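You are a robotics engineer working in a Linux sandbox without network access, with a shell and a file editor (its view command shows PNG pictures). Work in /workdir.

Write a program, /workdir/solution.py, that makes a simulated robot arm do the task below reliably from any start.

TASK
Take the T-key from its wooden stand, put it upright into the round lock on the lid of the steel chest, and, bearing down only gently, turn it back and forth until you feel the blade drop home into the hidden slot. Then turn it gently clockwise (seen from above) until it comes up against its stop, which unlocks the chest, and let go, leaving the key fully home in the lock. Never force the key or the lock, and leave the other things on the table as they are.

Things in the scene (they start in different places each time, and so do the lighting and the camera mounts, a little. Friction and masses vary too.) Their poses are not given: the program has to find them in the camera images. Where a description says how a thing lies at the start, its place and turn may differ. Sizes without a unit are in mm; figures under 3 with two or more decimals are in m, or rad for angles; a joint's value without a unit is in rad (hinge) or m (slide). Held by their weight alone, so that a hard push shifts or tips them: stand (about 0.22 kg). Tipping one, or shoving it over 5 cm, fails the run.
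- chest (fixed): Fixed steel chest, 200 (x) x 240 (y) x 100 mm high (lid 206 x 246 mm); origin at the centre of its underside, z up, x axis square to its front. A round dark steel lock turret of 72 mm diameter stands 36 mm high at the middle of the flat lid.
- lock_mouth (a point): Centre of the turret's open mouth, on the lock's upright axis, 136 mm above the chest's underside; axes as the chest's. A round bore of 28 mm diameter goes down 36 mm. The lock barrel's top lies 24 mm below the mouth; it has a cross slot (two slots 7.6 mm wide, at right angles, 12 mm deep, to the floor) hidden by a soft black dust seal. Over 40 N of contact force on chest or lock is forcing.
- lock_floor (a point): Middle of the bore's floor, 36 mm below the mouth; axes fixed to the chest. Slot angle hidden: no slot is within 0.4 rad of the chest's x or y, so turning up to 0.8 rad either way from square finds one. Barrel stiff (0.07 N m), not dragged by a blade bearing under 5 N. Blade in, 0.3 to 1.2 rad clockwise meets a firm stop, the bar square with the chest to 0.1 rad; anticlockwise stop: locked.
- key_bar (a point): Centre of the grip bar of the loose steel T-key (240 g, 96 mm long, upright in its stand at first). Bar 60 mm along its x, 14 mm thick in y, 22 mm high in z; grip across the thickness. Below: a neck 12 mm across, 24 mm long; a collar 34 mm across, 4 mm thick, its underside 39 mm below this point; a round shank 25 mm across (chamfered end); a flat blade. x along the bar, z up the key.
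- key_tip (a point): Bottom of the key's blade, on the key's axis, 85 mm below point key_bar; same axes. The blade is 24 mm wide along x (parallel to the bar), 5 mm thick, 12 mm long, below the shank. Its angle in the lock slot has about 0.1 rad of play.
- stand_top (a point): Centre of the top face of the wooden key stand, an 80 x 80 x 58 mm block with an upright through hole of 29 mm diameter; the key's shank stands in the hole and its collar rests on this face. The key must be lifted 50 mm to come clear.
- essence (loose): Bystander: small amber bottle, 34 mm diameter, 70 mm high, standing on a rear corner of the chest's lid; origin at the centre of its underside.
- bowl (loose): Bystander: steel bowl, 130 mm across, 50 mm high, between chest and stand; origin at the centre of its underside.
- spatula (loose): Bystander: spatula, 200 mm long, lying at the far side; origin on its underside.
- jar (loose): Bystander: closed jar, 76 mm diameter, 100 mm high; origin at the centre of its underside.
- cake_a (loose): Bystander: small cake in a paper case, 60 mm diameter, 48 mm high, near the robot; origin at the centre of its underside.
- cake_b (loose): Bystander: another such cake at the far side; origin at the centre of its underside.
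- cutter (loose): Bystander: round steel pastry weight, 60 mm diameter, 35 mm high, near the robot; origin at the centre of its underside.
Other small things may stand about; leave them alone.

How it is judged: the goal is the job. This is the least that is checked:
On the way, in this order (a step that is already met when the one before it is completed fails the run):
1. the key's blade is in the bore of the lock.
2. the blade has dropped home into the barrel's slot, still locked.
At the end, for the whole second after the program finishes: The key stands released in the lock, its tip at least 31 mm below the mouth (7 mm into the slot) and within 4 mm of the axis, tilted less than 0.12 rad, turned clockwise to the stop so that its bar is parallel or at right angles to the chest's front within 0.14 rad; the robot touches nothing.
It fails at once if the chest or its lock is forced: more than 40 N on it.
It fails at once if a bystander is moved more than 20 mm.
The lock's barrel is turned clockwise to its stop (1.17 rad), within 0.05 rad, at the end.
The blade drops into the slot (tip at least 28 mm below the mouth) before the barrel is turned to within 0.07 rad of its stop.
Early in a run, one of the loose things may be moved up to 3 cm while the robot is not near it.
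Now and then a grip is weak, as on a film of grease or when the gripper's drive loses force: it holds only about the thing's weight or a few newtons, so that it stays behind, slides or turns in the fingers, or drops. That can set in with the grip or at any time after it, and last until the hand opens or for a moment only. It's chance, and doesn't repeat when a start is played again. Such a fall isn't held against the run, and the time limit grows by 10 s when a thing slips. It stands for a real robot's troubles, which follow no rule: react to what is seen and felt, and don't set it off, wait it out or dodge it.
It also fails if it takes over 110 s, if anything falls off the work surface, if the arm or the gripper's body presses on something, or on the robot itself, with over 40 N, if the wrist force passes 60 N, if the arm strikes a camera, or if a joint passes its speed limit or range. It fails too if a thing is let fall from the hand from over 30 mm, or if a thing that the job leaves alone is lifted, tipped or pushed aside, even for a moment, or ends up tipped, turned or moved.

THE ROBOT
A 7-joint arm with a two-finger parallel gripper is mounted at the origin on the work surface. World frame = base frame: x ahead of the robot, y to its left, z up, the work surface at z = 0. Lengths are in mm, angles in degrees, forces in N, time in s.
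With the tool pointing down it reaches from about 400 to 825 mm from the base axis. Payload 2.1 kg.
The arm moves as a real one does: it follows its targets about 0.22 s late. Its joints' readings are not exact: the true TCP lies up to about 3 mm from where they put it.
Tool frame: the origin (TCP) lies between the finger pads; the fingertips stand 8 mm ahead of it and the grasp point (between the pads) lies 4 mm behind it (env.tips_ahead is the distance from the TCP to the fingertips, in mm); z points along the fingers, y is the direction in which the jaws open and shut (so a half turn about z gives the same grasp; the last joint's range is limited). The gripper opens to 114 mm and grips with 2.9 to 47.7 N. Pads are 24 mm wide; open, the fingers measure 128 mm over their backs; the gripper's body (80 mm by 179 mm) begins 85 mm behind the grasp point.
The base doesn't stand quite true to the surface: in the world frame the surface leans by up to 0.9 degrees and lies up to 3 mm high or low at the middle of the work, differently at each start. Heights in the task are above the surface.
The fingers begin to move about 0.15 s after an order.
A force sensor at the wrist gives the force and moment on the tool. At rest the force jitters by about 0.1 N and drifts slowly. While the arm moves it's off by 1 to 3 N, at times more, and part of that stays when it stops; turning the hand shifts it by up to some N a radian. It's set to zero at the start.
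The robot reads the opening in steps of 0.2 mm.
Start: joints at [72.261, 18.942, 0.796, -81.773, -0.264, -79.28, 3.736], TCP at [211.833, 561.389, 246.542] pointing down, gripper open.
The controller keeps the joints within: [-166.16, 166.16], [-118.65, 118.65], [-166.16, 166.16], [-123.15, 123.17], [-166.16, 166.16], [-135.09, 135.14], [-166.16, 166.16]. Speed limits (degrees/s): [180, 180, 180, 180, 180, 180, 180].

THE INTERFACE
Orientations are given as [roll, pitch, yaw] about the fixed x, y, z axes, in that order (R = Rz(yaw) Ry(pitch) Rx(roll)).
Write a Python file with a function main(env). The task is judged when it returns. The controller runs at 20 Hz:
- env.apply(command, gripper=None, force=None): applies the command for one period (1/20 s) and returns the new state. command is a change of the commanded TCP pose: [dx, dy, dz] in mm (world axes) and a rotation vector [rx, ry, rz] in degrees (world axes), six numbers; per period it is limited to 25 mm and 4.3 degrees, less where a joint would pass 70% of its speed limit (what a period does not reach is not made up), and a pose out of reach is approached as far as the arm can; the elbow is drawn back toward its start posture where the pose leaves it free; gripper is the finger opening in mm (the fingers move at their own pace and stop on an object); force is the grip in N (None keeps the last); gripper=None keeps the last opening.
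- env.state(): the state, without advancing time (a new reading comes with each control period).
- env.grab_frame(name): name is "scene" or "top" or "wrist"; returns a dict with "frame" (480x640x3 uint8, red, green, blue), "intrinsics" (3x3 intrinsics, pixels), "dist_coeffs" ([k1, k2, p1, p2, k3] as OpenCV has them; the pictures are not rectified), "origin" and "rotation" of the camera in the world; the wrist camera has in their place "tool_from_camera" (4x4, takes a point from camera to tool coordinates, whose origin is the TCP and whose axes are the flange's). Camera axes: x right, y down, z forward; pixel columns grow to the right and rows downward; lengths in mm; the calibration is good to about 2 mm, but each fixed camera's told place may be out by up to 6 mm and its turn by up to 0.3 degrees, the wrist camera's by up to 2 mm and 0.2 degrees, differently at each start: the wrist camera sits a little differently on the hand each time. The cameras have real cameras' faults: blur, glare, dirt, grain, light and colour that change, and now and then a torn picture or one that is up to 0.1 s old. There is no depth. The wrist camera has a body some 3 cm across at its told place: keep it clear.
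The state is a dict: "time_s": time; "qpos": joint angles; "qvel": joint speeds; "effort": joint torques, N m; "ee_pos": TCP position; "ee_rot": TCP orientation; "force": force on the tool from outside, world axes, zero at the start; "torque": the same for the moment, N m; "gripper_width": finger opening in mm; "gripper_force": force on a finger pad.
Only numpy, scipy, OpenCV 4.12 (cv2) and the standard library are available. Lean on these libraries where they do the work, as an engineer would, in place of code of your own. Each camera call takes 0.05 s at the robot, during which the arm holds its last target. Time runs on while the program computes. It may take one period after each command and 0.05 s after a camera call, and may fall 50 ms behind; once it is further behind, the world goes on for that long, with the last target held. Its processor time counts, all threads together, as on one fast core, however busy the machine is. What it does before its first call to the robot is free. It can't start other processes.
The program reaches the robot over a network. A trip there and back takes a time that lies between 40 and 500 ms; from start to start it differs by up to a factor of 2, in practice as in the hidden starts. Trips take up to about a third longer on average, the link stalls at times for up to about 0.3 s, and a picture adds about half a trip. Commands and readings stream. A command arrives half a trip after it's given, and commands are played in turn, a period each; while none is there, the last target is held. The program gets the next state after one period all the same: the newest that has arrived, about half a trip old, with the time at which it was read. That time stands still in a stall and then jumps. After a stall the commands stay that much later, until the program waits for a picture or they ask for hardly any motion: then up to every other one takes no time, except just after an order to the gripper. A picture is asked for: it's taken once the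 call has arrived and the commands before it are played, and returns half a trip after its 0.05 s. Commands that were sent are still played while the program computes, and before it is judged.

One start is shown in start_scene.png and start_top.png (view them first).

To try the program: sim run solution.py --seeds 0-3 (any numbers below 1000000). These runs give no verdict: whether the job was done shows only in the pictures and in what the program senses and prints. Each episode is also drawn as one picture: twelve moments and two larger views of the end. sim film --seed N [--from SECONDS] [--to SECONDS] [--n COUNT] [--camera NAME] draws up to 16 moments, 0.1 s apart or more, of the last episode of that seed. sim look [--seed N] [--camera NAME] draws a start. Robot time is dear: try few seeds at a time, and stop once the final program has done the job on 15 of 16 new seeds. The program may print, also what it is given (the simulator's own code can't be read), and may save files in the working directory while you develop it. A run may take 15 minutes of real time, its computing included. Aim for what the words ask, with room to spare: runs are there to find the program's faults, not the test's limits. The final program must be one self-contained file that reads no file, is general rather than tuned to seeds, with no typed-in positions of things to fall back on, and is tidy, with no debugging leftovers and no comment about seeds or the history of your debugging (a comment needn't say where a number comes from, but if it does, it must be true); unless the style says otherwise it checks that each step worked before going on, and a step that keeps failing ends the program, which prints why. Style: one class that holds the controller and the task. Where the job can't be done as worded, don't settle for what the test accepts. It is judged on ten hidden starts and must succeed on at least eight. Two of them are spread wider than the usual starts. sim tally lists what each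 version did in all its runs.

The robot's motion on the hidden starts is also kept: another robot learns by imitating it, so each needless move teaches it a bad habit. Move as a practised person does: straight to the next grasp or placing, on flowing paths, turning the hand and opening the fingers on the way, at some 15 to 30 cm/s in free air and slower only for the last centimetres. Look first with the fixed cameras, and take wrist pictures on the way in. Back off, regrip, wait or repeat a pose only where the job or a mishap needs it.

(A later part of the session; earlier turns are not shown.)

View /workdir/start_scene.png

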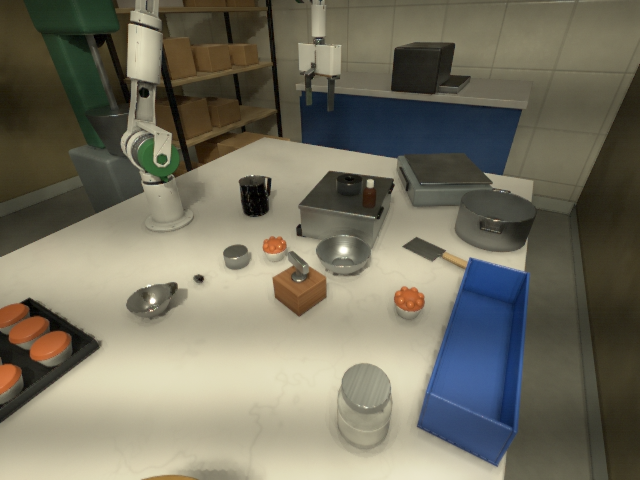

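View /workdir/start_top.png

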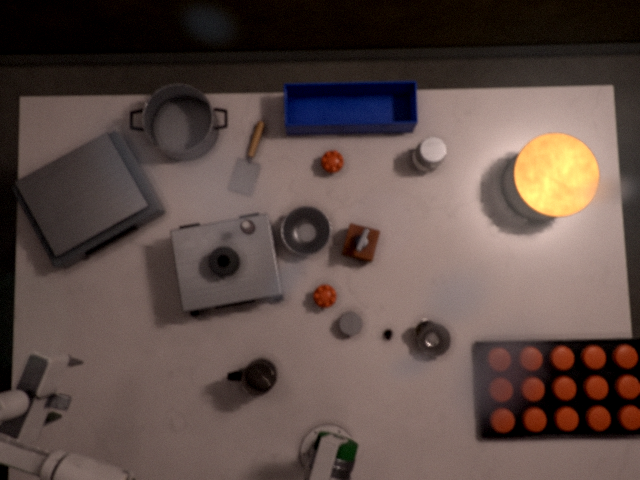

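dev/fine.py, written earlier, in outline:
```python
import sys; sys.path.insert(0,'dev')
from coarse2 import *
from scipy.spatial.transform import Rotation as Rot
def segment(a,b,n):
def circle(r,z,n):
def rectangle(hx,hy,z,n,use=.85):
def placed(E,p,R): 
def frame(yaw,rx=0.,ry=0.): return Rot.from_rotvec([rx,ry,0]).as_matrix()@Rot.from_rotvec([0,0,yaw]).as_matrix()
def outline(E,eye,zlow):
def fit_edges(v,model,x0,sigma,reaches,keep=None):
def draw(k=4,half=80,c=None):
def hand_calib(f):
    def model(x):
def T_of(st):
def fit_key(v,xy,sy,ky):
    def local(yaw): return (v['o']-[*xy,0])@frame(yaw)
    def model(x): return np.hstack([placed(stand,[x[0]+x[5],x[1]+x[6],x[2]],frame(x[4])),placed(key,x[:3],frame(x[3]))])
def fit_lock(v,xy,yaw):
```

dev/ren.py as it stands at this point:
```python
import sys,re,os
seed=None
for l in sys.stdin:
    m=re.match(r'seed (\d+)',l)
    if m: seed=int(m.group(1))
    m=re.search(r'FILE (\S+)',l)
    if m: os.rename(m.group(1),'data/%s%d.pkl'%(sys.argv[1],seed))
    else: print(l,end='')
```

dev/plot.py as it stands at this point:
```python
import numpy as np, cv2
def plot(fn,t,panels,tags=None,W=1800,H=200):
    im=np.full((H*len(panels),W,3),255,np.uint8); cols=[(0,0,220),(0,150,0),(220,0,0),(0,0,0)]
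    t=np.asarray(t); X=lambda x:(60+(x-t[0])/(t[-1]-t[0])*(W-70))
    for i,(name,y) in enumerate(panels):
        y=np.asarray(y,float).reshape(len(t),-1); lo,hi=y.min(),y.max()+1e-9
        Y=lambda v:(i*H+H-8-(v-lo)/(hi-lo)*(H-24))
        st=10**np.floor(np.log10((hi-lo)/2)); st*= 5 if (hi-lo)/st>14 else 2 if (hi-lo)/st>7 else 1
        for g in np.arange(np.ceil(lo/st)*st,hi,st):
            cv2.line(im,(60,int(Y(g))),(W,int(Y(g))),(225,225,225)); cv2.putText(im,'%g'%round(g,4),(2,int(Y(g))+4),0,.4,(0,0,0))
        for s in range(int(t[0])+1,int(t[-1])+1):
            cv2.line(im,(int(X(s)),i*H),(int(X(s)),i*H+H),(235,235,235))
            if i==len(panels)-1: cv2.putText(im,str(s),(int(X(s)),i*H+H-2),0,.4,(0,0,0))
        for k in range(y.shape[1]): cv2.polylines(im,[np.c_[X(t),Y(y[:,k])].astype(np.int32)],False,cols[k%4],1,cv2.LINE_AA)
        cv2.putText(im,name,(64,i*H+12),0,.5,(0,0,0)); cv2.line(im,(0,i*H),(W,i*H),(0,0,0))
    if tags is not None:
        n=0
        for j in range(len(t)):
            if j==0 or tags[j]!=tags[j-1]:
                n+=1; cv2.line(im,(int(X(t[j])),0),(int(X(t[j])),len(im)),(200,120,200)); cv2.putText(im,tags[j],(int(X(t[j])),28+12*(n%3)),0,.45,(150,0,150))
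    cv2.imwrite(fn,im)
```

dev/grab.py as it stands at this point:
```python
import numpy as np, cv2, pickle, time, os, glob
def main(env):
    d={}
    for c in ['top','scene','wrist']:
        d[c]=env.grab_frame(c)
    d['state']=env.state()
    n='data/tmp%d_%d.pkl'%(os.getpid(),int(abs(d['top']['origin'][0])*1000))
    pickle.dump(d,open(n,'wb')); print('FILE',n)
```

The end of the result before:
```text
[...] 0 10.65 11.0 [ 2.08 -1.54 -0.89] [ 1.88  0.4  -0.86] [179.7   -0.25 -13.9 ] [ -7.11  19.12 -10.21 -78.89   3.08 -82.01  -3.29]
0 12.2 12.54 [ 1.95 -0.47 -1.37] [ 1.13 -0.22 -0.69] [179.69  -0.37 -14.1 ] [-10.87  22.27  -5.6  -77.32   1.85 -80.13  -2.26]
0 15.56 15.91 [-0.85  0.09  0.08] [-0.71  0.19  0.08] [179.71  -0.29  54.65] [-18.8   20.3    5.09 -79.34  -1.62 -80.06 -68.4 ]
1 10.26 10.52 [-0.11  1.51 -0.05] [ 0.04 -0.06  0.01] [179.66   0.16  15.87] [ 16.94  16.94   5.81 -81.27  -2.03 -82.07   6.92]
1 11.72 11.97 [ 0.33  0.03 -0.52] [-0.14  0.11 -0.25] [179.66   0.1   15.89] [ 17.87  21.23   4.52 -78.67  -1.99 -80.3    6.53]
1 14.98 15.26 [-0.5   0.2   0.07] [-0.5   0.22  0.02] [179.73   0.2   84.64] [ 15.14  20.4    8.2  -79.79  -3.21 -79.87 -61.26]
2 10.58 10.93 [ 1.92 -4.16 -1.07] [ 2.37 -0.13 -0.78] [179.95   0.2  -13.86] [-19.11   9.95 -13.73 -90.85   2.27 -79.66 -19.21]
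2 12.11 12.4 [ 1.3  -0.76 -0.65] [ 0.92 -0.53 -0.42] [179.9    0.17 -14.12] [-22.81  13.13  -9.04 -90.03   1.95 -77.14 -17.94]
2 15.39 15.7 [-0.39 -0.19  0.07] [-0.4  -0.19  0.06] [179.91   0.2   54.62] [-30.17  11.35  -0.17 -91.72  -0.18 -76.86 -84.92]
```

```bash
cd /workdir; cat > dev/fine2.py <<'E'
import sys; sys.path.insert(0,'dev')
from fine import *
import fine
def match_stand(v,R,c,reach):
    g=grid((-54,-54),(54,54),3.); ring=np.clip((np.linalg.norm(g,axis=-1)-14)/10,0,1)
    P=sample(R,project(v,at(c+grid((-54-reach,)*2,(54+reach,)*2,3.),58.))); b=[]
    for a in np.radians(np.arange(0,90,7.5)):
        t=(np.clip((41.5-abs(turned(g,-a)).max(-1))/3,0,1)*ring).astype(np.float32)
        _,s,_,ij=cv2.minMaxLoc(cv2.matchTemplate(P,t,cv2.TM_CCOEFF_NORMED)); b.append((s,c+np.array(ij)*3.-reach,a))
    return max(b,key=lambda x:x[0])
def bar_yaw(v,R,xy,z):
    ang=np.radians(np.arange(-90,90,3.)); t=np.arange(-28,29,4.); off=grid((-3,-3),(3,3),3.).reshape(-1,1,1,2)
    def strip(w): return sample(R,project(v,at(xy+off+turned(np.stack([t,t*0+w],-1),ang[:,None]),z+100.))).mean(-1)
    return ang[(strip(12)+strip(-12)-strip(3)-strip(-3)).max(0).argmax()]
def fit_key(v,xy):
    R=redness(v['img']); Rb=cv2.GaussianBlur(R,(0,0),1)
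    sc,xy,sy=match_stand(v,Rb,xy,45)
    rgb=v['img'].astype(np.float32)
    ch=np.dstack([R*120,cv2.cvtColor(rgb,cv2.COLOR_RGB2GRAY)*LW])
    vv=dict(v,img=ch)
    stand=outline(rectangle(40,40,58,16),(v['o']-[*xy,0])@frame(sy),0)
    x,ok=fit_edges(vv,lambda x:placed(stand,x[:3],frame(x[3])),[*xy,0,sy],[6,6,4,.1],(8,4,2))
    xy=x[:2]; ky=bar_yaw(v,Rb,xy,x[2])
    eye=(v['o']-x[:3])@frame(ky)
    col=circle(17,60,48); col=col[:,abs(col[0,:,1])>10.5]
    bar=outline(np.hstack([segment((24,7,106),(-24,7,106),14),segment((-24,-7,106),(24,-7,106),14)]),eye,88)
    key=np.hstack([col,bar])
    def model(x): return np.hstack([placed(stand,x[:3],frame(x[3])),placed(key,x[:3]+[x[5],x[6],0],frame(x[4]))])
    x,ok=fit_edges(vv,model,[*x,ky,0,0],[6,6,4,.1,.1,1,1],(4,2,1.5))
    fine.DBG[0]=dict(v,img=np.dstack([np.clip(R*200+50,0,255).astype(np.uint8)]*3))
    return x,ok[:64].mean(),ok[64:].mean(),sc
if __name__=='__main__':
  for LW in (.15,0.):
    rows=[]
    for s in range(3):
        d=pickle.load(open(f'data/p{s}.pkl','rb')); M=hand_calib(pickle.load(open(f'data/s{s}.pkl','rb'))['wrist'])[0]; row=[]
        for tag,f,st in d['pics'][:3]:
            v=view(dict(f,tool_from_camera=M),T_of(st));t0=time.process_time()
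            r=fit_key(v,d['k'][0]); r[0][3:5]*=57.3; row.append(draw(4,60))
            print(s,tag,r[0],np.array(r[1:]),round((time.process_time()-t0),3))
        rows.append(np.hstack(row))
    cv2.imwrite('pics/fit.png',np.vstack(rows))
E
python3 dev/fine2.py
```

View /workdir/pics/fit.png

```text
0 key [560.24 188.06   2.86   9.82  30.77  -0.02  -0.34] [0.95 0.74 0.85] 0.123
0 key [559.8  187.26   2.06   9.77  30.96   0.03  -0.39] [0.91 0.78 0.84] 0.202
0 key [559.94 187.33   3.02   9.77  30.48  -0.03  -0.58] [0.89 0.96 0.8 ] 0.12
1 key [ 605.91 -132.05   -6.22   86.03  -15.46    0.2     0.71] [0.77 0.46 0.89] 0.098
1 key [ 609.86 -132.39   -6.44   86.17  -13.6     0.13    0.11] [0.95 0.89 0.87] 0.106
1 key [ 610.04 -132.34   -5.48   86.08  -13.87   -0.09    0.1 ] [0.92 0.85 0.84] 0.106
2 key [580.51 170.25  -2.01  65.24 -27.54  -0.17   0.  ] [0.95 0.83 0.83] 0.096
2 key [579.37 169.43  -3.34  65.21 -28.8   -0.2    0.01] [0.95 0.78 0.83] 0.115
2 key [579.44 169.51  -2.82  65.37 -28.65  -0.23  -0.07] [0.72 0.89 0.78] 0.096
0 key [560.25 188.05   2.82   9.82  30.6   -0.01  -0.35] [0.94 0.8  0.85] 0.114
0 key [559.77 187.24   1.96   9.75  31.13  -0.01  -0.36] [0.91 0.78 0.84] 0.103
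0 key [559.93 187.32   2.94   9.76  30.72  -0.06  -0.53] [0.89 0.89 0.8 ] 0.112
1 key [ 605.91 -132.06   -6.24   86.02  -15.77    0.2     0.63] [0.75 0.46 0.89] 0.092
1 key [ 609.85 -132.38   -6.45   86.19  -13.59    0.11    0.1 ] [0.95 0.87 0.87] 0.09
1 key [ 610.02 -132.33   -5.52   86.08  -13.68   -0.11    0.1 ] [0.91 0.83 0.84] 0.101
2 key [580.45 170.26  -2.13  65.27 -28.32  -0.17  -0.07] [0.95 0.87 0.83] 0.106
2 key [579.36 169.43  -3.35  65.2  -29.08  -0.18   0.  ] [0.95 0.78 0.83] 0.106
2 key [579.47 169.52  -2.79  65.34 -28.39  -0.17  -0.02] [0.72 0.8  0.78] 0.091
```

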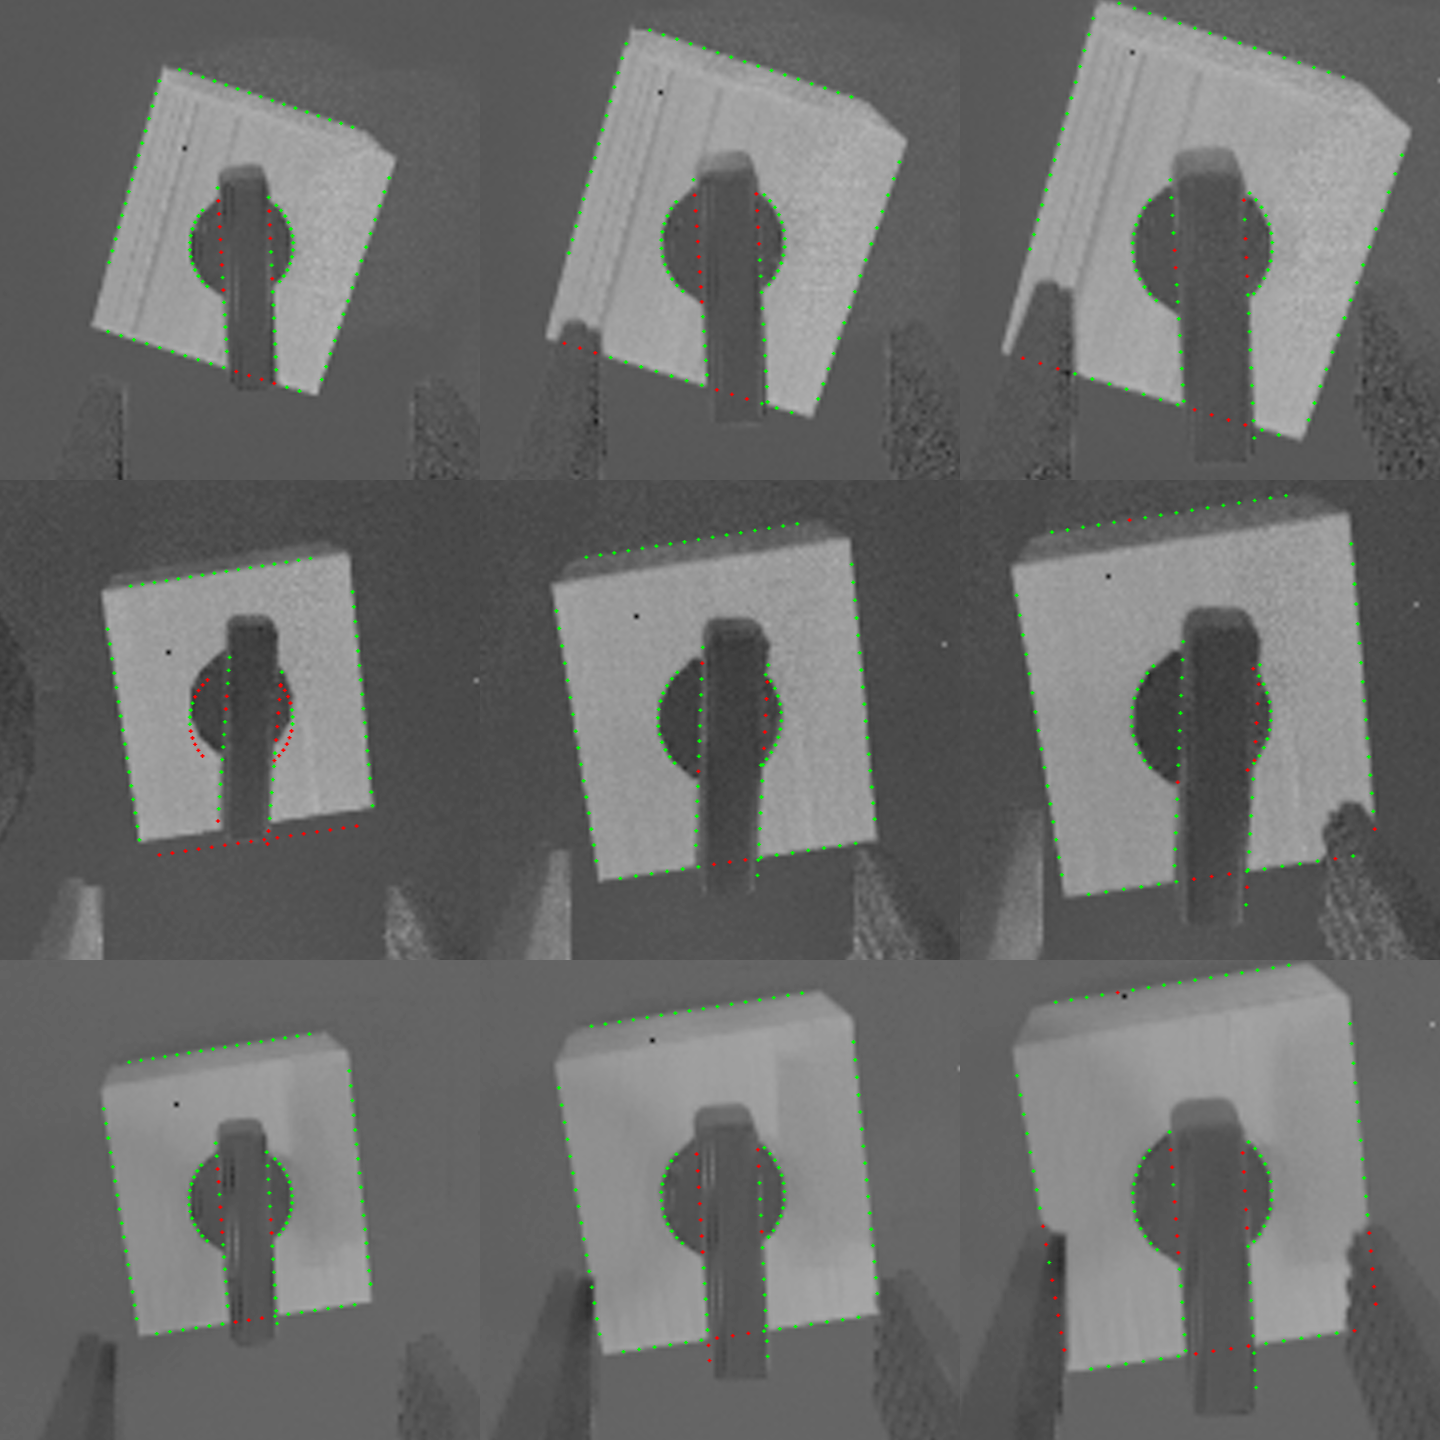

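```bash
cd /workdir; cat > solution.py <<'E'
"""Take the T-key from its stand, feel it into the chest's lock and turn it to the stop.

Lengths are in mm, angles in rad, forces in N and moments in N m.
"""
import cv2
import numpy as np
from scipy.spatial.transform import Rotation

DT = 0.05

# The things, as the task describes them.
STAND_TOP = 58.0
BAR_HEIGHT = 97.0           # centre of the bar while the key is in its stand
BAR_TO_TIP = 85.0
LID_TOP = 100.0
MOUTH = 136.0
BARREL_DEPTH = 24.0         # mouth to the top of the barrel
SLOT_DEPTH = 12.0
PLAY = 0.11                 # turn of the blade in its slot, either way from the middle

# The way of working.
WORK_AREA = ((200.0, -620.0), (950.0, 620.0))
TRAVEL_SPEED = 280.0
TURN_RATE = 1.2
CARRY_HEIGHT = 188.0        # lowest point of hand or key: clears the bottle on the lid
GRASP_DEPTH = 8.0           # TCP below the centre of the bar
OPENING = 44.0
FIRM_GRIP = 35.0
LIGHT_GRIP = 6.0
TURN_GRIP = 14.0


def turned(xy, angle):
    """Points (..., 2) turned anticlockwise about the origin."""
    xy, c, s = np.asarray(xy, float), np.cos(angle), np.sin(angle)
    return np.stack([c * xy[..., 0] - s * xy[..., 1], s * xy[..., 0] + c * xy[..., 1]], -1)


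def nearest(angle, period, to):
    """The angle, shifted by whole periods to lie nearest to another."""
    return angle + period * np.round((to - angle) / period)


def at(xy, z):
    """Points (..., 2) put at a height."""
    xy = np.asarray(xy, float)
    return np.concatenate([xy, np.full(xy.shape[:-1] + (1,), z)], -1)


def grid(low, high, step):
    """Regular grid of points (rows, columns, 2)."""
    low, high = np.broadcast_to(low, 2), np.broadcast_to(high, 2)
    return np.stack(np.meshgrid(*(np.arange(a, b + 1e-6, step) for a, b in zip(low, high))), -1)


def axes(yaw, lean=(0.0, 0.0)):
    """Rotation matrix of an upright thing on a slightly leaning surface."""
    return cv2.Rodrigues(np.array([*lean, 0.0]))[0] @ cv2.Rodrigues(np.array([0.0, 0.0, yaw]))[0]


def project(view, points):
    """Pixels of world points (..., 3)."""
    local = (points - view["origin"]) @ view["axes"]
    flat = local[..., :2] / local[..., 2:]
    r2 = (flat * flat).sum(-1, keepdims=True)
    k1, k2, _, _, k3 = view["dist_coeffs"]
    matrix = np.asarray(view["intrinsics"])
    return flat * (1 + r2 * (k1 + r2 * (k2 + r2 * k3))) * np.diag(matrix)[:2] + matrix[:2, 2]


def sample(image, pixels):
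    """Image values at sub-pixel places (..., 2)."""
    places = np.asarray(pixels, np.float32).reshape(-1, pixels.shape[-2], 2)
    values = cv2.remap(image, places, None, cv2.INTER_LINEAR, borderMode=cv2.BORDER_REPLICATE)
    return values.reshape(pixels.shape[:-1] + image.shape[2:])


def redness(view):
    """Tells wood from steel and from the table, whatever the brightness."""
    log = cv2.log(view["frame"].astype(np.float32) + 8)
    return cv2.transform(log, np.array([[1.0, -0.5, -0.5]]))


def brightness(view):
    """Smoothed logarithmic grey level."""
    grey = cv2.cvtColor(view["frame"], cv2.COLOR_RGB2GRAY).astype(np.float32)
    return cv2.GaussianBlur(cv2.log(grey + 8), (0, 0), 0.8)


# An edge model is an array (2, n, 3): points on the edges, and the edges' directions there.

def segment(start, end, count):
    along = np.subtract(end, start, dtype=float)
    return np.stack([np.linspace(start, end, count), np.tile(along / np.linalg.norm(along), (count, 1))])


def circle(radius, z, count):
    spokes = turned((1, 0), np.linspace(0, 2 * np.pi, count, endpoint=False))
    return np.stack([at(radius * spokes, z), at(turned(spokes, np.pi / 2), 0)])


def rectangle(half_x, half_y, z, count):
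    """The four sides, anticlockwise, without the corners."""
    corners = at([(half_x, -half_y), (half_x, half_y), (-half_x, half_y), (-half_x, -half_y)], z)
    return np.hstack([segment(a + 0.08 * (b - a), b - 0.08 * (b - a), count)
                      for a, b in zip(corners, np.roll(corners, -1, 0))])


def silhouette(rim, eye, bottom):
    """An upright prism's outline: where a side faces the eye, its bottom edge replaces the rim."""
    outline = rim.copy()
    outline[0, ((eye - rim[0]) * np.cross(rim[1], (0, 0, 1))).sum(-1) > 0, 2] = bottom
    return outline


def placed(edges, origin, rotation):
    edges = edges @ rotation.T
    edges[0] += origin
    return edges


def in_picture(view, edges):
    """Pixels of an edge model's points, and the unit normals there."""
    pixels = project(view, edges[0])
    along = project(view, edges[0] + edges[1]) - pixels
    return pixels, turned(along / np.linalg.norm(along, axis=-1, keepdims=True), np.pi / 2)


def fit_edges(view, image, model, guess, spread, reaches):
    """Move model(parameters) onto the image's edges, sought within ever fewer pixels (reaches).

    guess and spread are the parameters' prior. Returns the parameters and which points fit.
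    """
    image = cv2.GaussianBlur(np.asarray(image, np.float32), (0, 0), 0.6)
    guess, spread = np.array(guess, float), np.array(spread, float)
    params = guess.copy()
    for reach in reaches:
        pixels, normals = in_picture(view, model(params))
        offsets = np.arange(-reach - 1, reach + 1.01, 0.5)
        across = pixels[:, None] + normals[:, None] * offsets[:, None]
        along = turned(normals, np.pi / 2)[:, None]
        profile = np.atleast_3d(sum(sample(image, across + k * along) for k in (-1, 0, 1)) / 3)
        slope, offsets = np.linalg.norm(profile[:, 2:] - profile[:, :-2], axis=-1), offsets[1:-1]
        best = 1 + (slope * np.exp(-0.5 * (offsets / reach) ** 2))[:, 1:-1].argmax(1)
        left, peak, right = (slope[np.arange(len(best)), best + k] for k in (-1, 0, 1))
        found = offsets[best] + np.clip(0.25 * (left - right) / np.minimum(left - 2 * peak + right, -1e-3), -0.5, 0.5)
        trust = peak / (peak + 4) * (peak >= 0.9 * np.maximum(left, right))
        jacobian = np.stack([((project(view, model(params + nudge)[0]) - pixels) * normals).sum(-1) * 100
                             for nudge in np.diag(spread) / 100], -1)
        step = np.zeros(len(params))
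        for scale in np.maximum(reach / np.arange(1, 6), 0.35):
            weight = 2 * trust / (1 + ((found - jacobian @ step) / scale) ** 2) ** 2
            step = np.linalg.solve(jacobian.T @ (weight[:, None] * jacobian) + np.eye(len(params)),
                                   jacobian.T @ (weight * found) - (params - guess) / spread)
        params += step * spread
    return params, (abs(found - jacobian @ step) < 0.8) & (trust > 0.4)


def spots(view, image, z, inner, outer, count):
    """Places in the work area where a ring (radii inner) is brightest against a wider one, and by how much."""
    places = grid(*WORK_AREA, 5)
    radius = np.linalg.norm(grid(-70, 70, 5), axis=-1)
    inside, outside = ((radius >= low) & (radius < high) for low, high in (inner, outer))
    kernel = (inside / inside.sum() - outside / outside.sum()).astype(np.float32)
    contrast = cv2.filter2D(sample(image, project(view, at(places, z))), -1, kernel)
    peaks = contrast == cv2.dilate(contrast, np.ones((13, 13)))
    order = np.argsort(-contrast[peaks])[:count]
    return places[peaks][order], contrast[peaks][order]


def match_stand(view, red, near, reach):
    """Best match near a place for a wooden square with a steel middle: score, centre, yaw."""
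    cells = grid(-54, 54, 3)
    off_collar = np.clip((np.linalg.norm(cells, axis=-1) - 14) / 10, 0, 1)
    plan = sample(red, project(view, at(near + grid(-54 - reach, 54 + reach, 3), STAND_TOP)))
    matches = []
    for yaw in np.radians(np.arange(0, 90, 10)):
        template = np.clip((41.5 - abs(turned(cells, -yaw)).max(-1)) / 3, 0, 1) * off_collar
        _, score, _, cell = cv2.minMaxLoc(cv2.matchTemplate(plan, template.astype(np.float32), cv2.TM_CCOEFF_NORMED))
        matches.append((score, near + 3.0 * np.array(cell) - reach, yaw))
    return max(matches, key=lambda match: match[0])


def match_bar(view, red, centre):
    """Yaw of the steel bar over the stand."""
    yaws = np.radians(np.arange(-90, 90, 3))
    centres = centre + grid(-3, 3, 3).reshape(-1, 1, 1, 2)

    def strip(side):
        line = turned(np.linspace((-28, side), (28, side), 15), yaws[:, None])
        return sample(red, project(view, at(centres + line, BAR_HEIGHT + 4))).mean(-1)

    return yaws[(strip(12) + strip(-12) - strip(3) - strip(-3)).max(0).argmax()]


def find_key(view):
    """Rough place and yaw of the key in its stand from above, or None."""
    red = cv2.GaussianBlur(redness(view), (0, 0), 0.8)
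    places, _ = spots(view, red, STAND_TOP, (20, 40), (55, 70), 8)
    score, centre, _ = max((match_stand(view, red, place, 18) for place in places), key=lambda match: match[0])
    return (centre, match_bar(view, red, centre)) if score > 0.55 else None


def find_chest(view):
    """Rough place and yaw of the chest from above (a dark disc amid the lid's edges), or None."""
    grey = brightness(view)
    yaws = np.radians(np.arange(-90, 90, 2))
    matches = []
    for centre, darkness in zip(*spots(view, -grey, MOUTH - 6, (0, 33), (44, 62), 10)):
        plan = sample(grey, project(view, at(centre + grid(-180, 180, 3), LID_TOP)))
        slope = np.dstack([cv2.Sobel(plan, -1, 1, 0), cv2.Sobel(plan, -1, 0, 1)]) / 8
        slope /= np.linalg.norm(slope, axis=-1, keepdims=True) + 0.02
        score = 0
        for quarter, (out, half) in enumerate([(103, 123), (123, 103)]):
            angle = yaws[:, None, None, None] + quarter * np.pi / 2
            sides = np.arange(-9, 10, 3)[:, None, None] + np.array([[out], [-out]])
            points = np.stack(np.broadcast_arrays(sides, np.linspace(-0.85, 0.85, 14) * half), -1)
            local = abs(turned(sample(slope, turned(points, angle) / 3 + 60), -angle))
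            score = score + (local[..., 0] - 2 * local[..., 1]).mean((-1, -2)).max(-1) / 2
        matches.append((score.max() * min(darkness / 0.3, 1), centre, yaws[score.argmax()]))
    score, centre, yaw = max(matches, key=lambda match: match[0])
    return (centre, yaw) if score > 0.17 else None


def measure_mount(view):
    """The wrist camera's true shift on the hand, from the open hand's outline; view is in tool axes."""
    hand = np.hstack([segment((12, side * 62.24, -6.2), (12, side * 65.83, -83), 30) for side in (1, -1)]
                     + [segment((-12, side * 58.8, -55), (-12, side * 58.8, -67), 8) for side in (1, -1)]
                     + [segment((40, -26, -129.43), (40, 14, -129.43), 20)])
    shift, fits = fit_edges(view, view["frame"], lambda p: placed(hand, -p, np.eye(3)),
                            np.zeros(3), np.full(3, 0.8), (5, 2, 1.5))
    return shift if fits.mean() > 0.6 else None


def measure_key(view, near):
    """Centre and yaw of the bar of the key in its stand from a wrist picture, or None."""
    red = redness(view)
    smooth = cv2.GaussianBlur(red, (0, 0), 1)
    score, centre, stand_yaw = match_stand(view, smooth, near, 48)
    if score < 0.55:
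        return None
    yaw = match_bar(view, smooth, centre)
    eye = view["origin"] - at(centre, 0)
    stand = silhouette(rectangle(40, 40, STAND_TOP, 16), eye @ axes(stand_yaw), 0)
    collar = circle(17, STAND_TOP + 2, 48)
    bar = np.hstack([segment((26, 7, 106), (-26, 7, 106), 16), segment((-26, -7, 106), (26, -7, 106), 16)])
    key = np.hstack([collar[:, abs(collar[0, :, 1]) > 10], silhouette(bar, eye @ axes(yaw), 88)])

    def model(p):
        return np.hstack([placed(key, p[:3], axes(p[3])), placed(stand, p[:3] + at(p[5:], 0), axes(p[4]))])

    p, fits = fit_edges(view, 120 * red, model, [*centre, 0, yaw, stand_yaw, 0, 0], [5, 5, 4, 0.1, 0.1, 1, 1],
                        (6, 4, 2, 1.5))
    if fits[:-64].mean() < 0.45 or fits[-64:].mean() < 0.5:
        return None
    return p[:3] + (0, 0, BAR_HEIGHT), p[3]


def measure_lock(view, near, yaw):
    """The lock's mouth and the chest's yaw from a wrist picture, or None."""
    grey = brightness(view)
    places = (near + grid(-24, 24, 1.5)).reshape(-1, 2)
    spokes = circle(1, 0, 32)[0, :, :2]

    def ring(radius):
        return sample(grey, project(view, at(places[:, None] + radius * spokes, MOUTH)))

    score = sum(np.clip(ring(radius + 2) - ring(radius - 2), -0.15, 0.15).mean(-1) for radius in (14.5, 35.3))

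    # Rounded edges make the lid and the turret look a little smaller, and the bore wider, than they are.
    lid = rectangle(100.9, 120.9, LID_TOP - MOUTH, 24)

    def model(p):
        return placed(np.hstack([lid, circle(35.3 + p[6], 0, 60), circle(14.45 + p[7], 0, 36)]), p[:3], axes(p[3], p[4:6]))

    p, fits = fit_edges(view, view["frame"], model, [*places[score.argmax()], MOUTH, yaw, 0, 0, 0, 0],
                        [3, 3, 4, 0.05, 0.008, 0.008, 0.2, 0.2], (7, 4, 2, 1.5))
    if fits[:96].mean() < 0.35 or fits[96:].mean() < 0.55:
        return None
    return p[:3], p[3]


class KeyTask:
    def __init__(self, env):
        self.env = env
        self.state = env.state()
        self.history = [self.state]
        self.mount_shift = np.zeros(3)
        self.pose = self.measured_pose()
        self.attitude = Rotation.from_euler("xyz", self.state["ee_rot"], degrees=True)
        self.tag = ""

    def measured_pose(self):
        return np.array([*self.state["ee_pos"], np.radians(self.state["ee_rot"][2])])

    def step(self, pose=None, opening=None, grip=None):
        pose = self.pose if pose is None else np.array(pose, float)
        attitude = Rotation.from_euler("xyz", (np.pi, 0, pose[3]))
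        turn = (attitude * self.attitude.inv()).as_rotvec(degrees=True)
        self.state = self.env.apply(np.r_[pose[:3] - self.pose[:3], turn], gripper=opening, force=grip)
        self.history.append(self.state)
        self.pose, self.attitude = pose, attitude

    def hold(self, seconds, **gripper):
        for _ in range(round(seconds / DT)):
            self.step(**gripper)
            gripper = {}

    def recent(self, name, count=3):
        return np.median([state[name] for state in self.history[-count:]], axis=0)

    def path(self, *legs, blend=0.5):
        def polar(pose):
            return np.array([np.hypot(pose[0], pose[1]), np.arctan2(pose[1], pose[0]), pose[2], pose[3]])

        times, knots = [0.0], [polar(self.pose)]
        for pose, speed in legs:
            knots.append(polar(pose))
            change = knots[-1] - knots[-2]
            length = np.linalg.norm(change[:3] * (1, (knots[-1][0] + knots[-2][0]) / 2, 1))
            times.append(times[-1] + max(length / speed, abs(change[3]) / TURN_RATE, 1e-3))
        window = np.hanning(round(blend / DT) + 3)[1:-1]
        clock = np.arange(DT - blend, times[-1] + blend + DT, DT)
        radius, bearing, z, yaw = (np.convolve(np.interp(clock, times, track), window / window.sum(), "valid")
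                                   for track in np.transpose(knots))
        return np.c_[radius * np.cos(bearing), radius * np.sin(bearing), z, yaw]

    def glide(self, *legs, blend=0.5, **gripper):
        for pose in self.path(*legs, blend=blend):
            self.step(pose, **gripper)
            gripper = {}

    def fixed_view(self, name):
        view = self.env.grab_frame(name)
        return dict(view, axes=Rotation.from_euler("xyz", view["rotation"], degrees=True).as_matrix())

    def wrist_view(self):
        view = self.env.grab_frame("wrist")
        self.state = self.env.state()
        mount = np.asarray(view["tool_from_camera"])
        hand = Rotation.from_euler("xyz", self.state["ee_rot"], degrees=True).as_matrix()
        return dict(view, origin=self.state["ee_pos"] + hand @ (mount[:3, 3] + self.mount_shift), axes=hand @ mount[:3, :3])

    def resync(self):
        self.pose = np.r_[self.state["ee_pos"], self.pose[3]]

    def run(self):
        top = self.fixed_view("top")
        key, chest = find_key(top), find_chest(top)
        view = self.env.grab_frame("wrist")
        mount = np.asarray(view["tool_from_camera"])
        self.mount_shift = measure_mount(dict(view, origin=mount[:3, 3], axes=mount[:3, :3]))
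        print(key, chest, self.mount_shift)
        self.tag = "go"
        self.glide(([*(key[0] - turned((55, 0), key[1])), CARRY_HEIGHT + 8, key[1]], TRAVEL_SPEED), blend=0.7, opening=OPENING)
        self.hold(0.4)
        bar, yaw = measure_key(self.wrist_view(), key[0])
        self.resync()
        print(bar, yaw)
        self.tag = "down"
        self.glide(([*bar[:2], bar[2] + 25, yaw], 200), ([*bar[:2], bar[2] - GRASP_DEPTH, yaw], 90))
        self.hold(0.2)
        self.tag = "grip"
        self.hold(0.8, opening=0, grip=FIRM_GRIP)
        now = self.measured_pose()
        offset = turned(bar[:2] - now[:2], -now[3])
        drop = now[2] - bar[2] + BAR_TO_TIP
        print("off", offset, drop, self.state["gripper_width"], now - self.pose)
        offset[1] = 0
        self.resync()
        self.tag = "lift"
        start = nearest(chest[1] + 0.15, np.pi / 2, yaw)
        look = np.array([*(chest[0] - turned((45, 0), start)), CARRY_HEIGHT + drop, start])
        via = self.pose + (look - self.pose) * 70 / np.linalg.norm((look - self.pose)[:2])
        via[2] = look[2]
        self.glide((self.pose + (0, 0, 60, 0), 90), (via, TRAVEL_SPEED), (look, TRAVEL_SPEED), blend=0.7)
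        self.hold(0.4)
        mouth, square = measure_lock(self.wrist_view(), *chest)
        print(mouth, square, self.measured_pose() - self.pose)
        square = nearest(square, np.pi / 2, start)

        def pose(depth, turn):
            return np.array([*(mouth[:2] - turned(offset, square + turn)), mouth[2] + drop - depth, square + turn])

        self.tag = "in"
        self.glide((pose(-14, 0.15), 150), (pose(BARREL_DEPTH - 4, 0.15), 35), grip=LIGHT_GRIP)
        self.tag = "touch"
        depth = BARREL_DEPTH - 4
        for _ in range(8):
            depth += 1.8 * DT
            self.step(pose(depth, 0.15))
        zero = self.recent("force", 6)[2]
        while self.recent("force", 2)[2] - zero < 0.9 and depth < 30:
            depth += 1.8 * DT
            self.step(pose(depth, 0.15))
        level = self.state["ee_pos"][2]
        print("touch", depth, mouth[2] + drop - level)
        self.hold(0.4)
        self.tag = "sweep"
        twist = self.recent("torque", 6)[2]
        turn = 0.15
        while turn < 1.35 and self.state["ee_pos"][2] > level - 0.6 and abs(self.recent("torque")[2] - twist) < 0.06:
            turn += 0.35 * DT
            self.step(pose(depth, turn))
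        print("caught", turn, self.measured_pose()[3] - square)
        self.hold(0.6)
        if turn >= 1.35:
            return
        self.tag = "seat"
        turn -= 0.1
        self.glide((pose(depth + 3, turn), 10), (pose(depth + 11, turn), 12), blend=0.3)
        self.hold(0.5)
        depth += 11
        self.tag = "turn"
        self.step(grip=TURN_GRIP)
        while turn > -0.3 and self.recent("torque")[2] - twist < 0.16:
            turn -= (0.6 if turn > 0.05 else 0.12) * DT
            self.step(pose(depth, turn))
        print("stop", turn, self.measured_pose()[3] - square)
        self.hold(0.6)
        self.tag = "ease"
        self.glide((pose(depth, -0.03), 10), blend=0.3)
        self.hold(0.3)
        self.hold(0.4, opening=OPENING)
        self.glide((self.pose + (0, 0, 60, 0), 150))
        self.hold(0.4)
        self.wrist_view()


def main(env):
    KeyTask(env).run()
E
cat > dev/wrap.py <<'E'


import os as _os, pickle as _pk, traceback as _tb, sys as _sys
class _Env:
    def __init__(s,env): s.env=env; s.log=[]; s.pics=[]; s.task=None; s.tips_ahead=env.tips_ahead
    def state(s): return s.env.state()
    def apply(s,c,gripper=None,force=None):
        st=s.env.apply(c,gripper=gripper,force=force); f=_sys._getframe(1); names=[]
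        while f is not None and f.f_code.co_name!='run': names.append(f.f_code.co_name); f=f.f_back
        names=[n for n in names if n not in('step','hold','glide','follow','<lambda>')]
        s.log.append(dict(st,cp=s.task.pose.copy(),tag=getattr(s.task,'tag',None) or (names[0] if names else 'run'))); return st
    def grab_frame(s,n):
        f=s.env.grab_frame(n); s.pics.append((n,f,s.env.state())); return f
def main(env):
    e=_Env(env); e.task=KeyTask(e)
    try: e.task.run()
    except RuntimeError as x: print('STOPPED',x)
    except Exception: print(_tb.format_exc())
    n='data/tmp%d_%d.pkl'%(_os.getpid(),int(abs(e.pics[0][2]['ee_pos'][0])*1000))
    _pk.dump(dict(log=e.log,pics=e.pics),open(n,'wb')); print('FILE',n)
E
cat > dev/go.sh <<'E'
#!/bin/bash
cd /workdir; cat solution.py $2 dev/wrap.py > dev/logged.py; sim run dev/logged.py --seeds $1 | python3 dev/ren.py r | grep -v '^  printed\|drawn'
E
chmod +x dev/go.sh
cat > dev/pl.py <<'E'
import sys; sys.path.insert(0,'dev')
from plot import *; import pickle
s=sys.argv[1]; d=pickle.load(open(f'data/r{s}.pkl','rb')); L=d['log']
a,b=(float(sys.argv[2]),float(sys.argv[3])) if len(sys.argv)>2 else (0,999)
L=[l for l in L if a<=l['time_s']<=b]; g=lambda k:np.array([l[k] for l in L])
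p=g('ee_pos'); c=g('cp'); z0=p[-len(p)//2:,2].min()
plot(f'pics/l.png',g('time_s'),[('F',g('force')),('Tz',g('torque')[:,2]),('Txy',g('torque')[:,:2]),('err',np.clip(p-c[:,:3],-2.5,2.5)),('z',np.clip(np.c_[p[:,2],c[:,2]],z0-3,z0+18)),('yaw',np.c_[np.radians(g('ee_rot')[:,2]),c[:,3]]),('w,gf',np.c_[np.clip(g('gripper_width'),10,20),np.clip(g('gripper_force'),0,40)])],g('tag'),W=1500,H=160)
E
dev/go.sh 0-1; python3 dev/pl.py 0 4 99
```

View /workdir/pics/l.png

```text
seed 0: ran (29.25 s, 0.07 s of it while the program computed)
  peaks (forces smoothed over 0.04 s; joint_speed as a share of its limit): {'wrist_N': 9.78, 'joint_speed': 0.18}
    (array([565., 192.]), np.float64(0.4188790204786391)) (array([ 585., -195.]), np.float64(-0.24434609527920614)) [ 0.73132034 -0.82364085 -0.28894887]
    [559.59736097 188.42863188 100.00709937] 0.5329745800704709
    off [0.71617037 1.89804648] 75.74932209819109 13.861 [ 0.34351093 -1.99937007 -1.2506779  -0.00202335]
    [ 579.11542625 -196.40733011  137.05973741] -0.2757378216748983 [1.77511108e+00 1.53695288e+00 7.43615495e-01 1.45058303e-03]
    touch 27.469999999999988 25.119881087803407
    caught 1.042499999999999 0.8731136826995369
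    stop -0.13150000000000153 -0.06135869358471763
seed 1: ran (29.48 s, 0.12 s of it while the program computed)
  peaks (forces smoothed over 0.04 s; joint_speed as a share of its limit): {'wrist_N': 18.45, 'joint_speed': 0.22}
    (array([ 605., -120.]), np.float64(-0.20943951023931956)) (array([590., 190.]), np.float64(0.2792526803190927)) [ 0.4495043   1.15041067 -0.28206463]
    [ 611.06902912 -132.35762516   92.643205  ] -0.2431703212745366
    off [0.83902777 0.34491522] 75.95693455839024 13.861 [-0.89753987 -0.13174325 -1.04306544 -0.00111708]
    [591.19546009 185.92203219 135.6740321 ] 0.2738102675709622 [ 0.00726598 -1.01379275  1.32087529 -0.00250618]
    touch 30.079999999999984 28.318585010760955
    caught 0.36000000000000004 0.23459351366612918
    stop -0.30400000000000016 -0.2532772192322124
2 run
```

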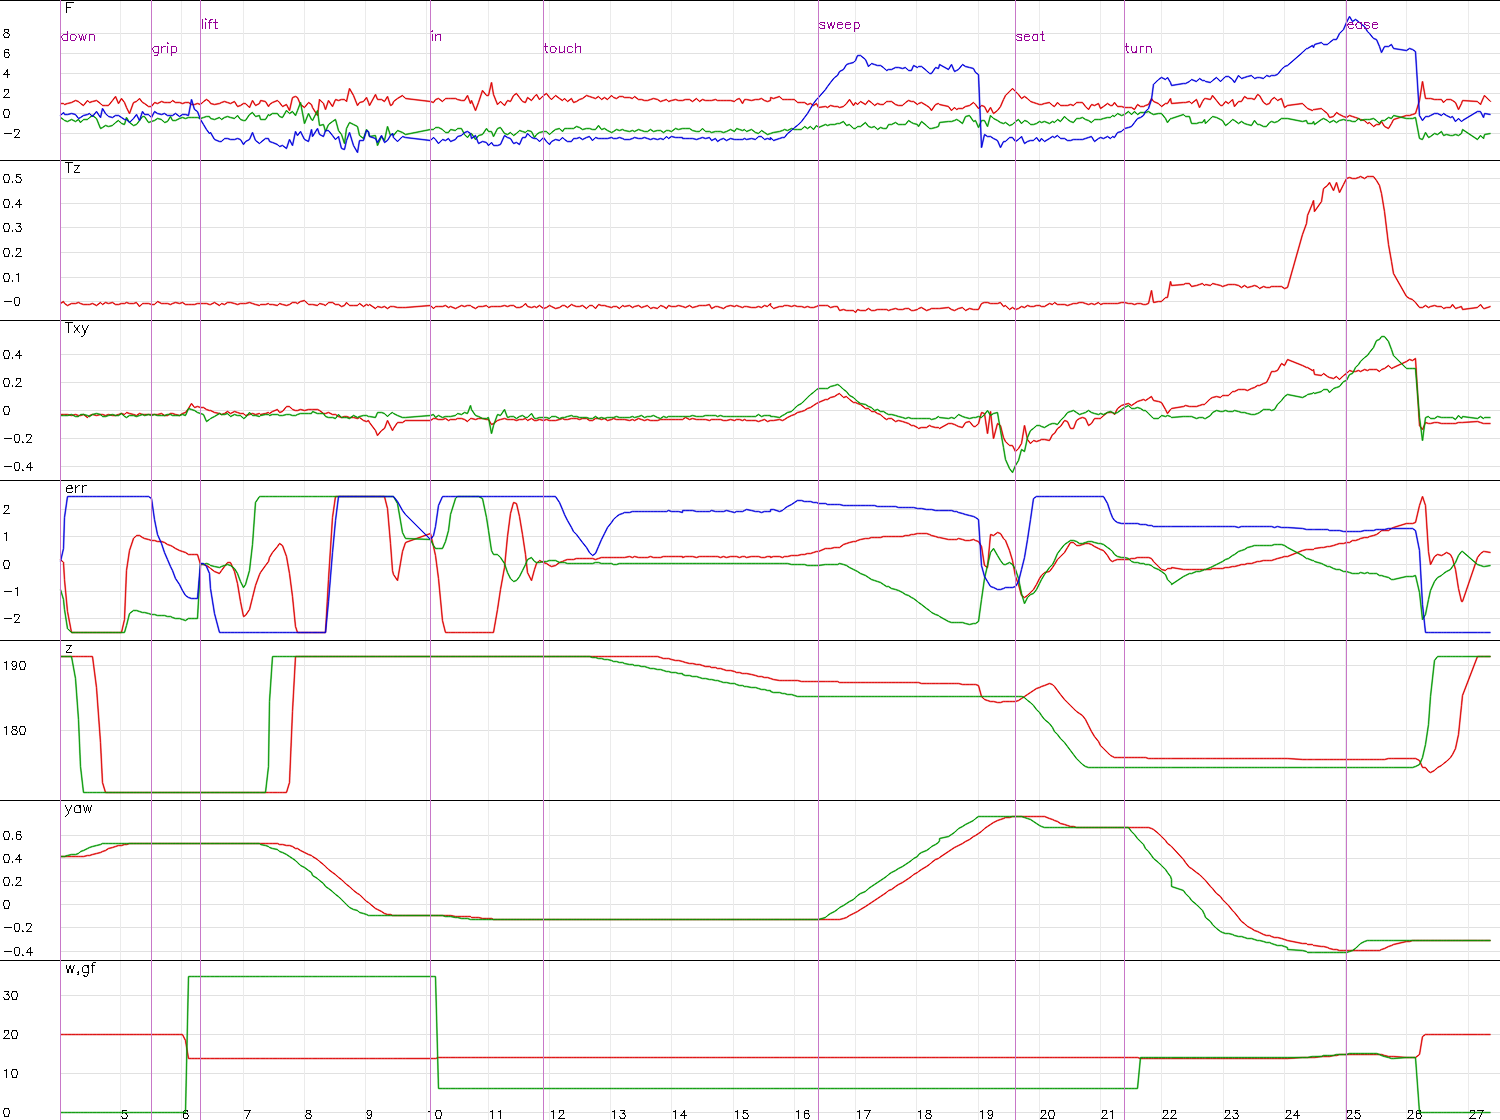

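```bash
cd /workdir; python3 dev/pl.py 1 4 99; python3 - <<'E'
import pickle,numpy as np,cv2
Z=lambda im,k:cv2.resize(im[:,:,::-1],None,fx=k,fy=k,interpolation=cv2.INTER_CUBIC)
cv2.imwrite('pics/w.png',np.vstack([np.hstack([Z(f['frame'][110:380,200:450],2) for _,f,_ in pickle.load(open(f'data/r{s}.pkl','rb'))['pics'][2:]]) for s in (0,1)]))
E
```

View /workdir/pics/l.png

View /workdir/pics/w.png

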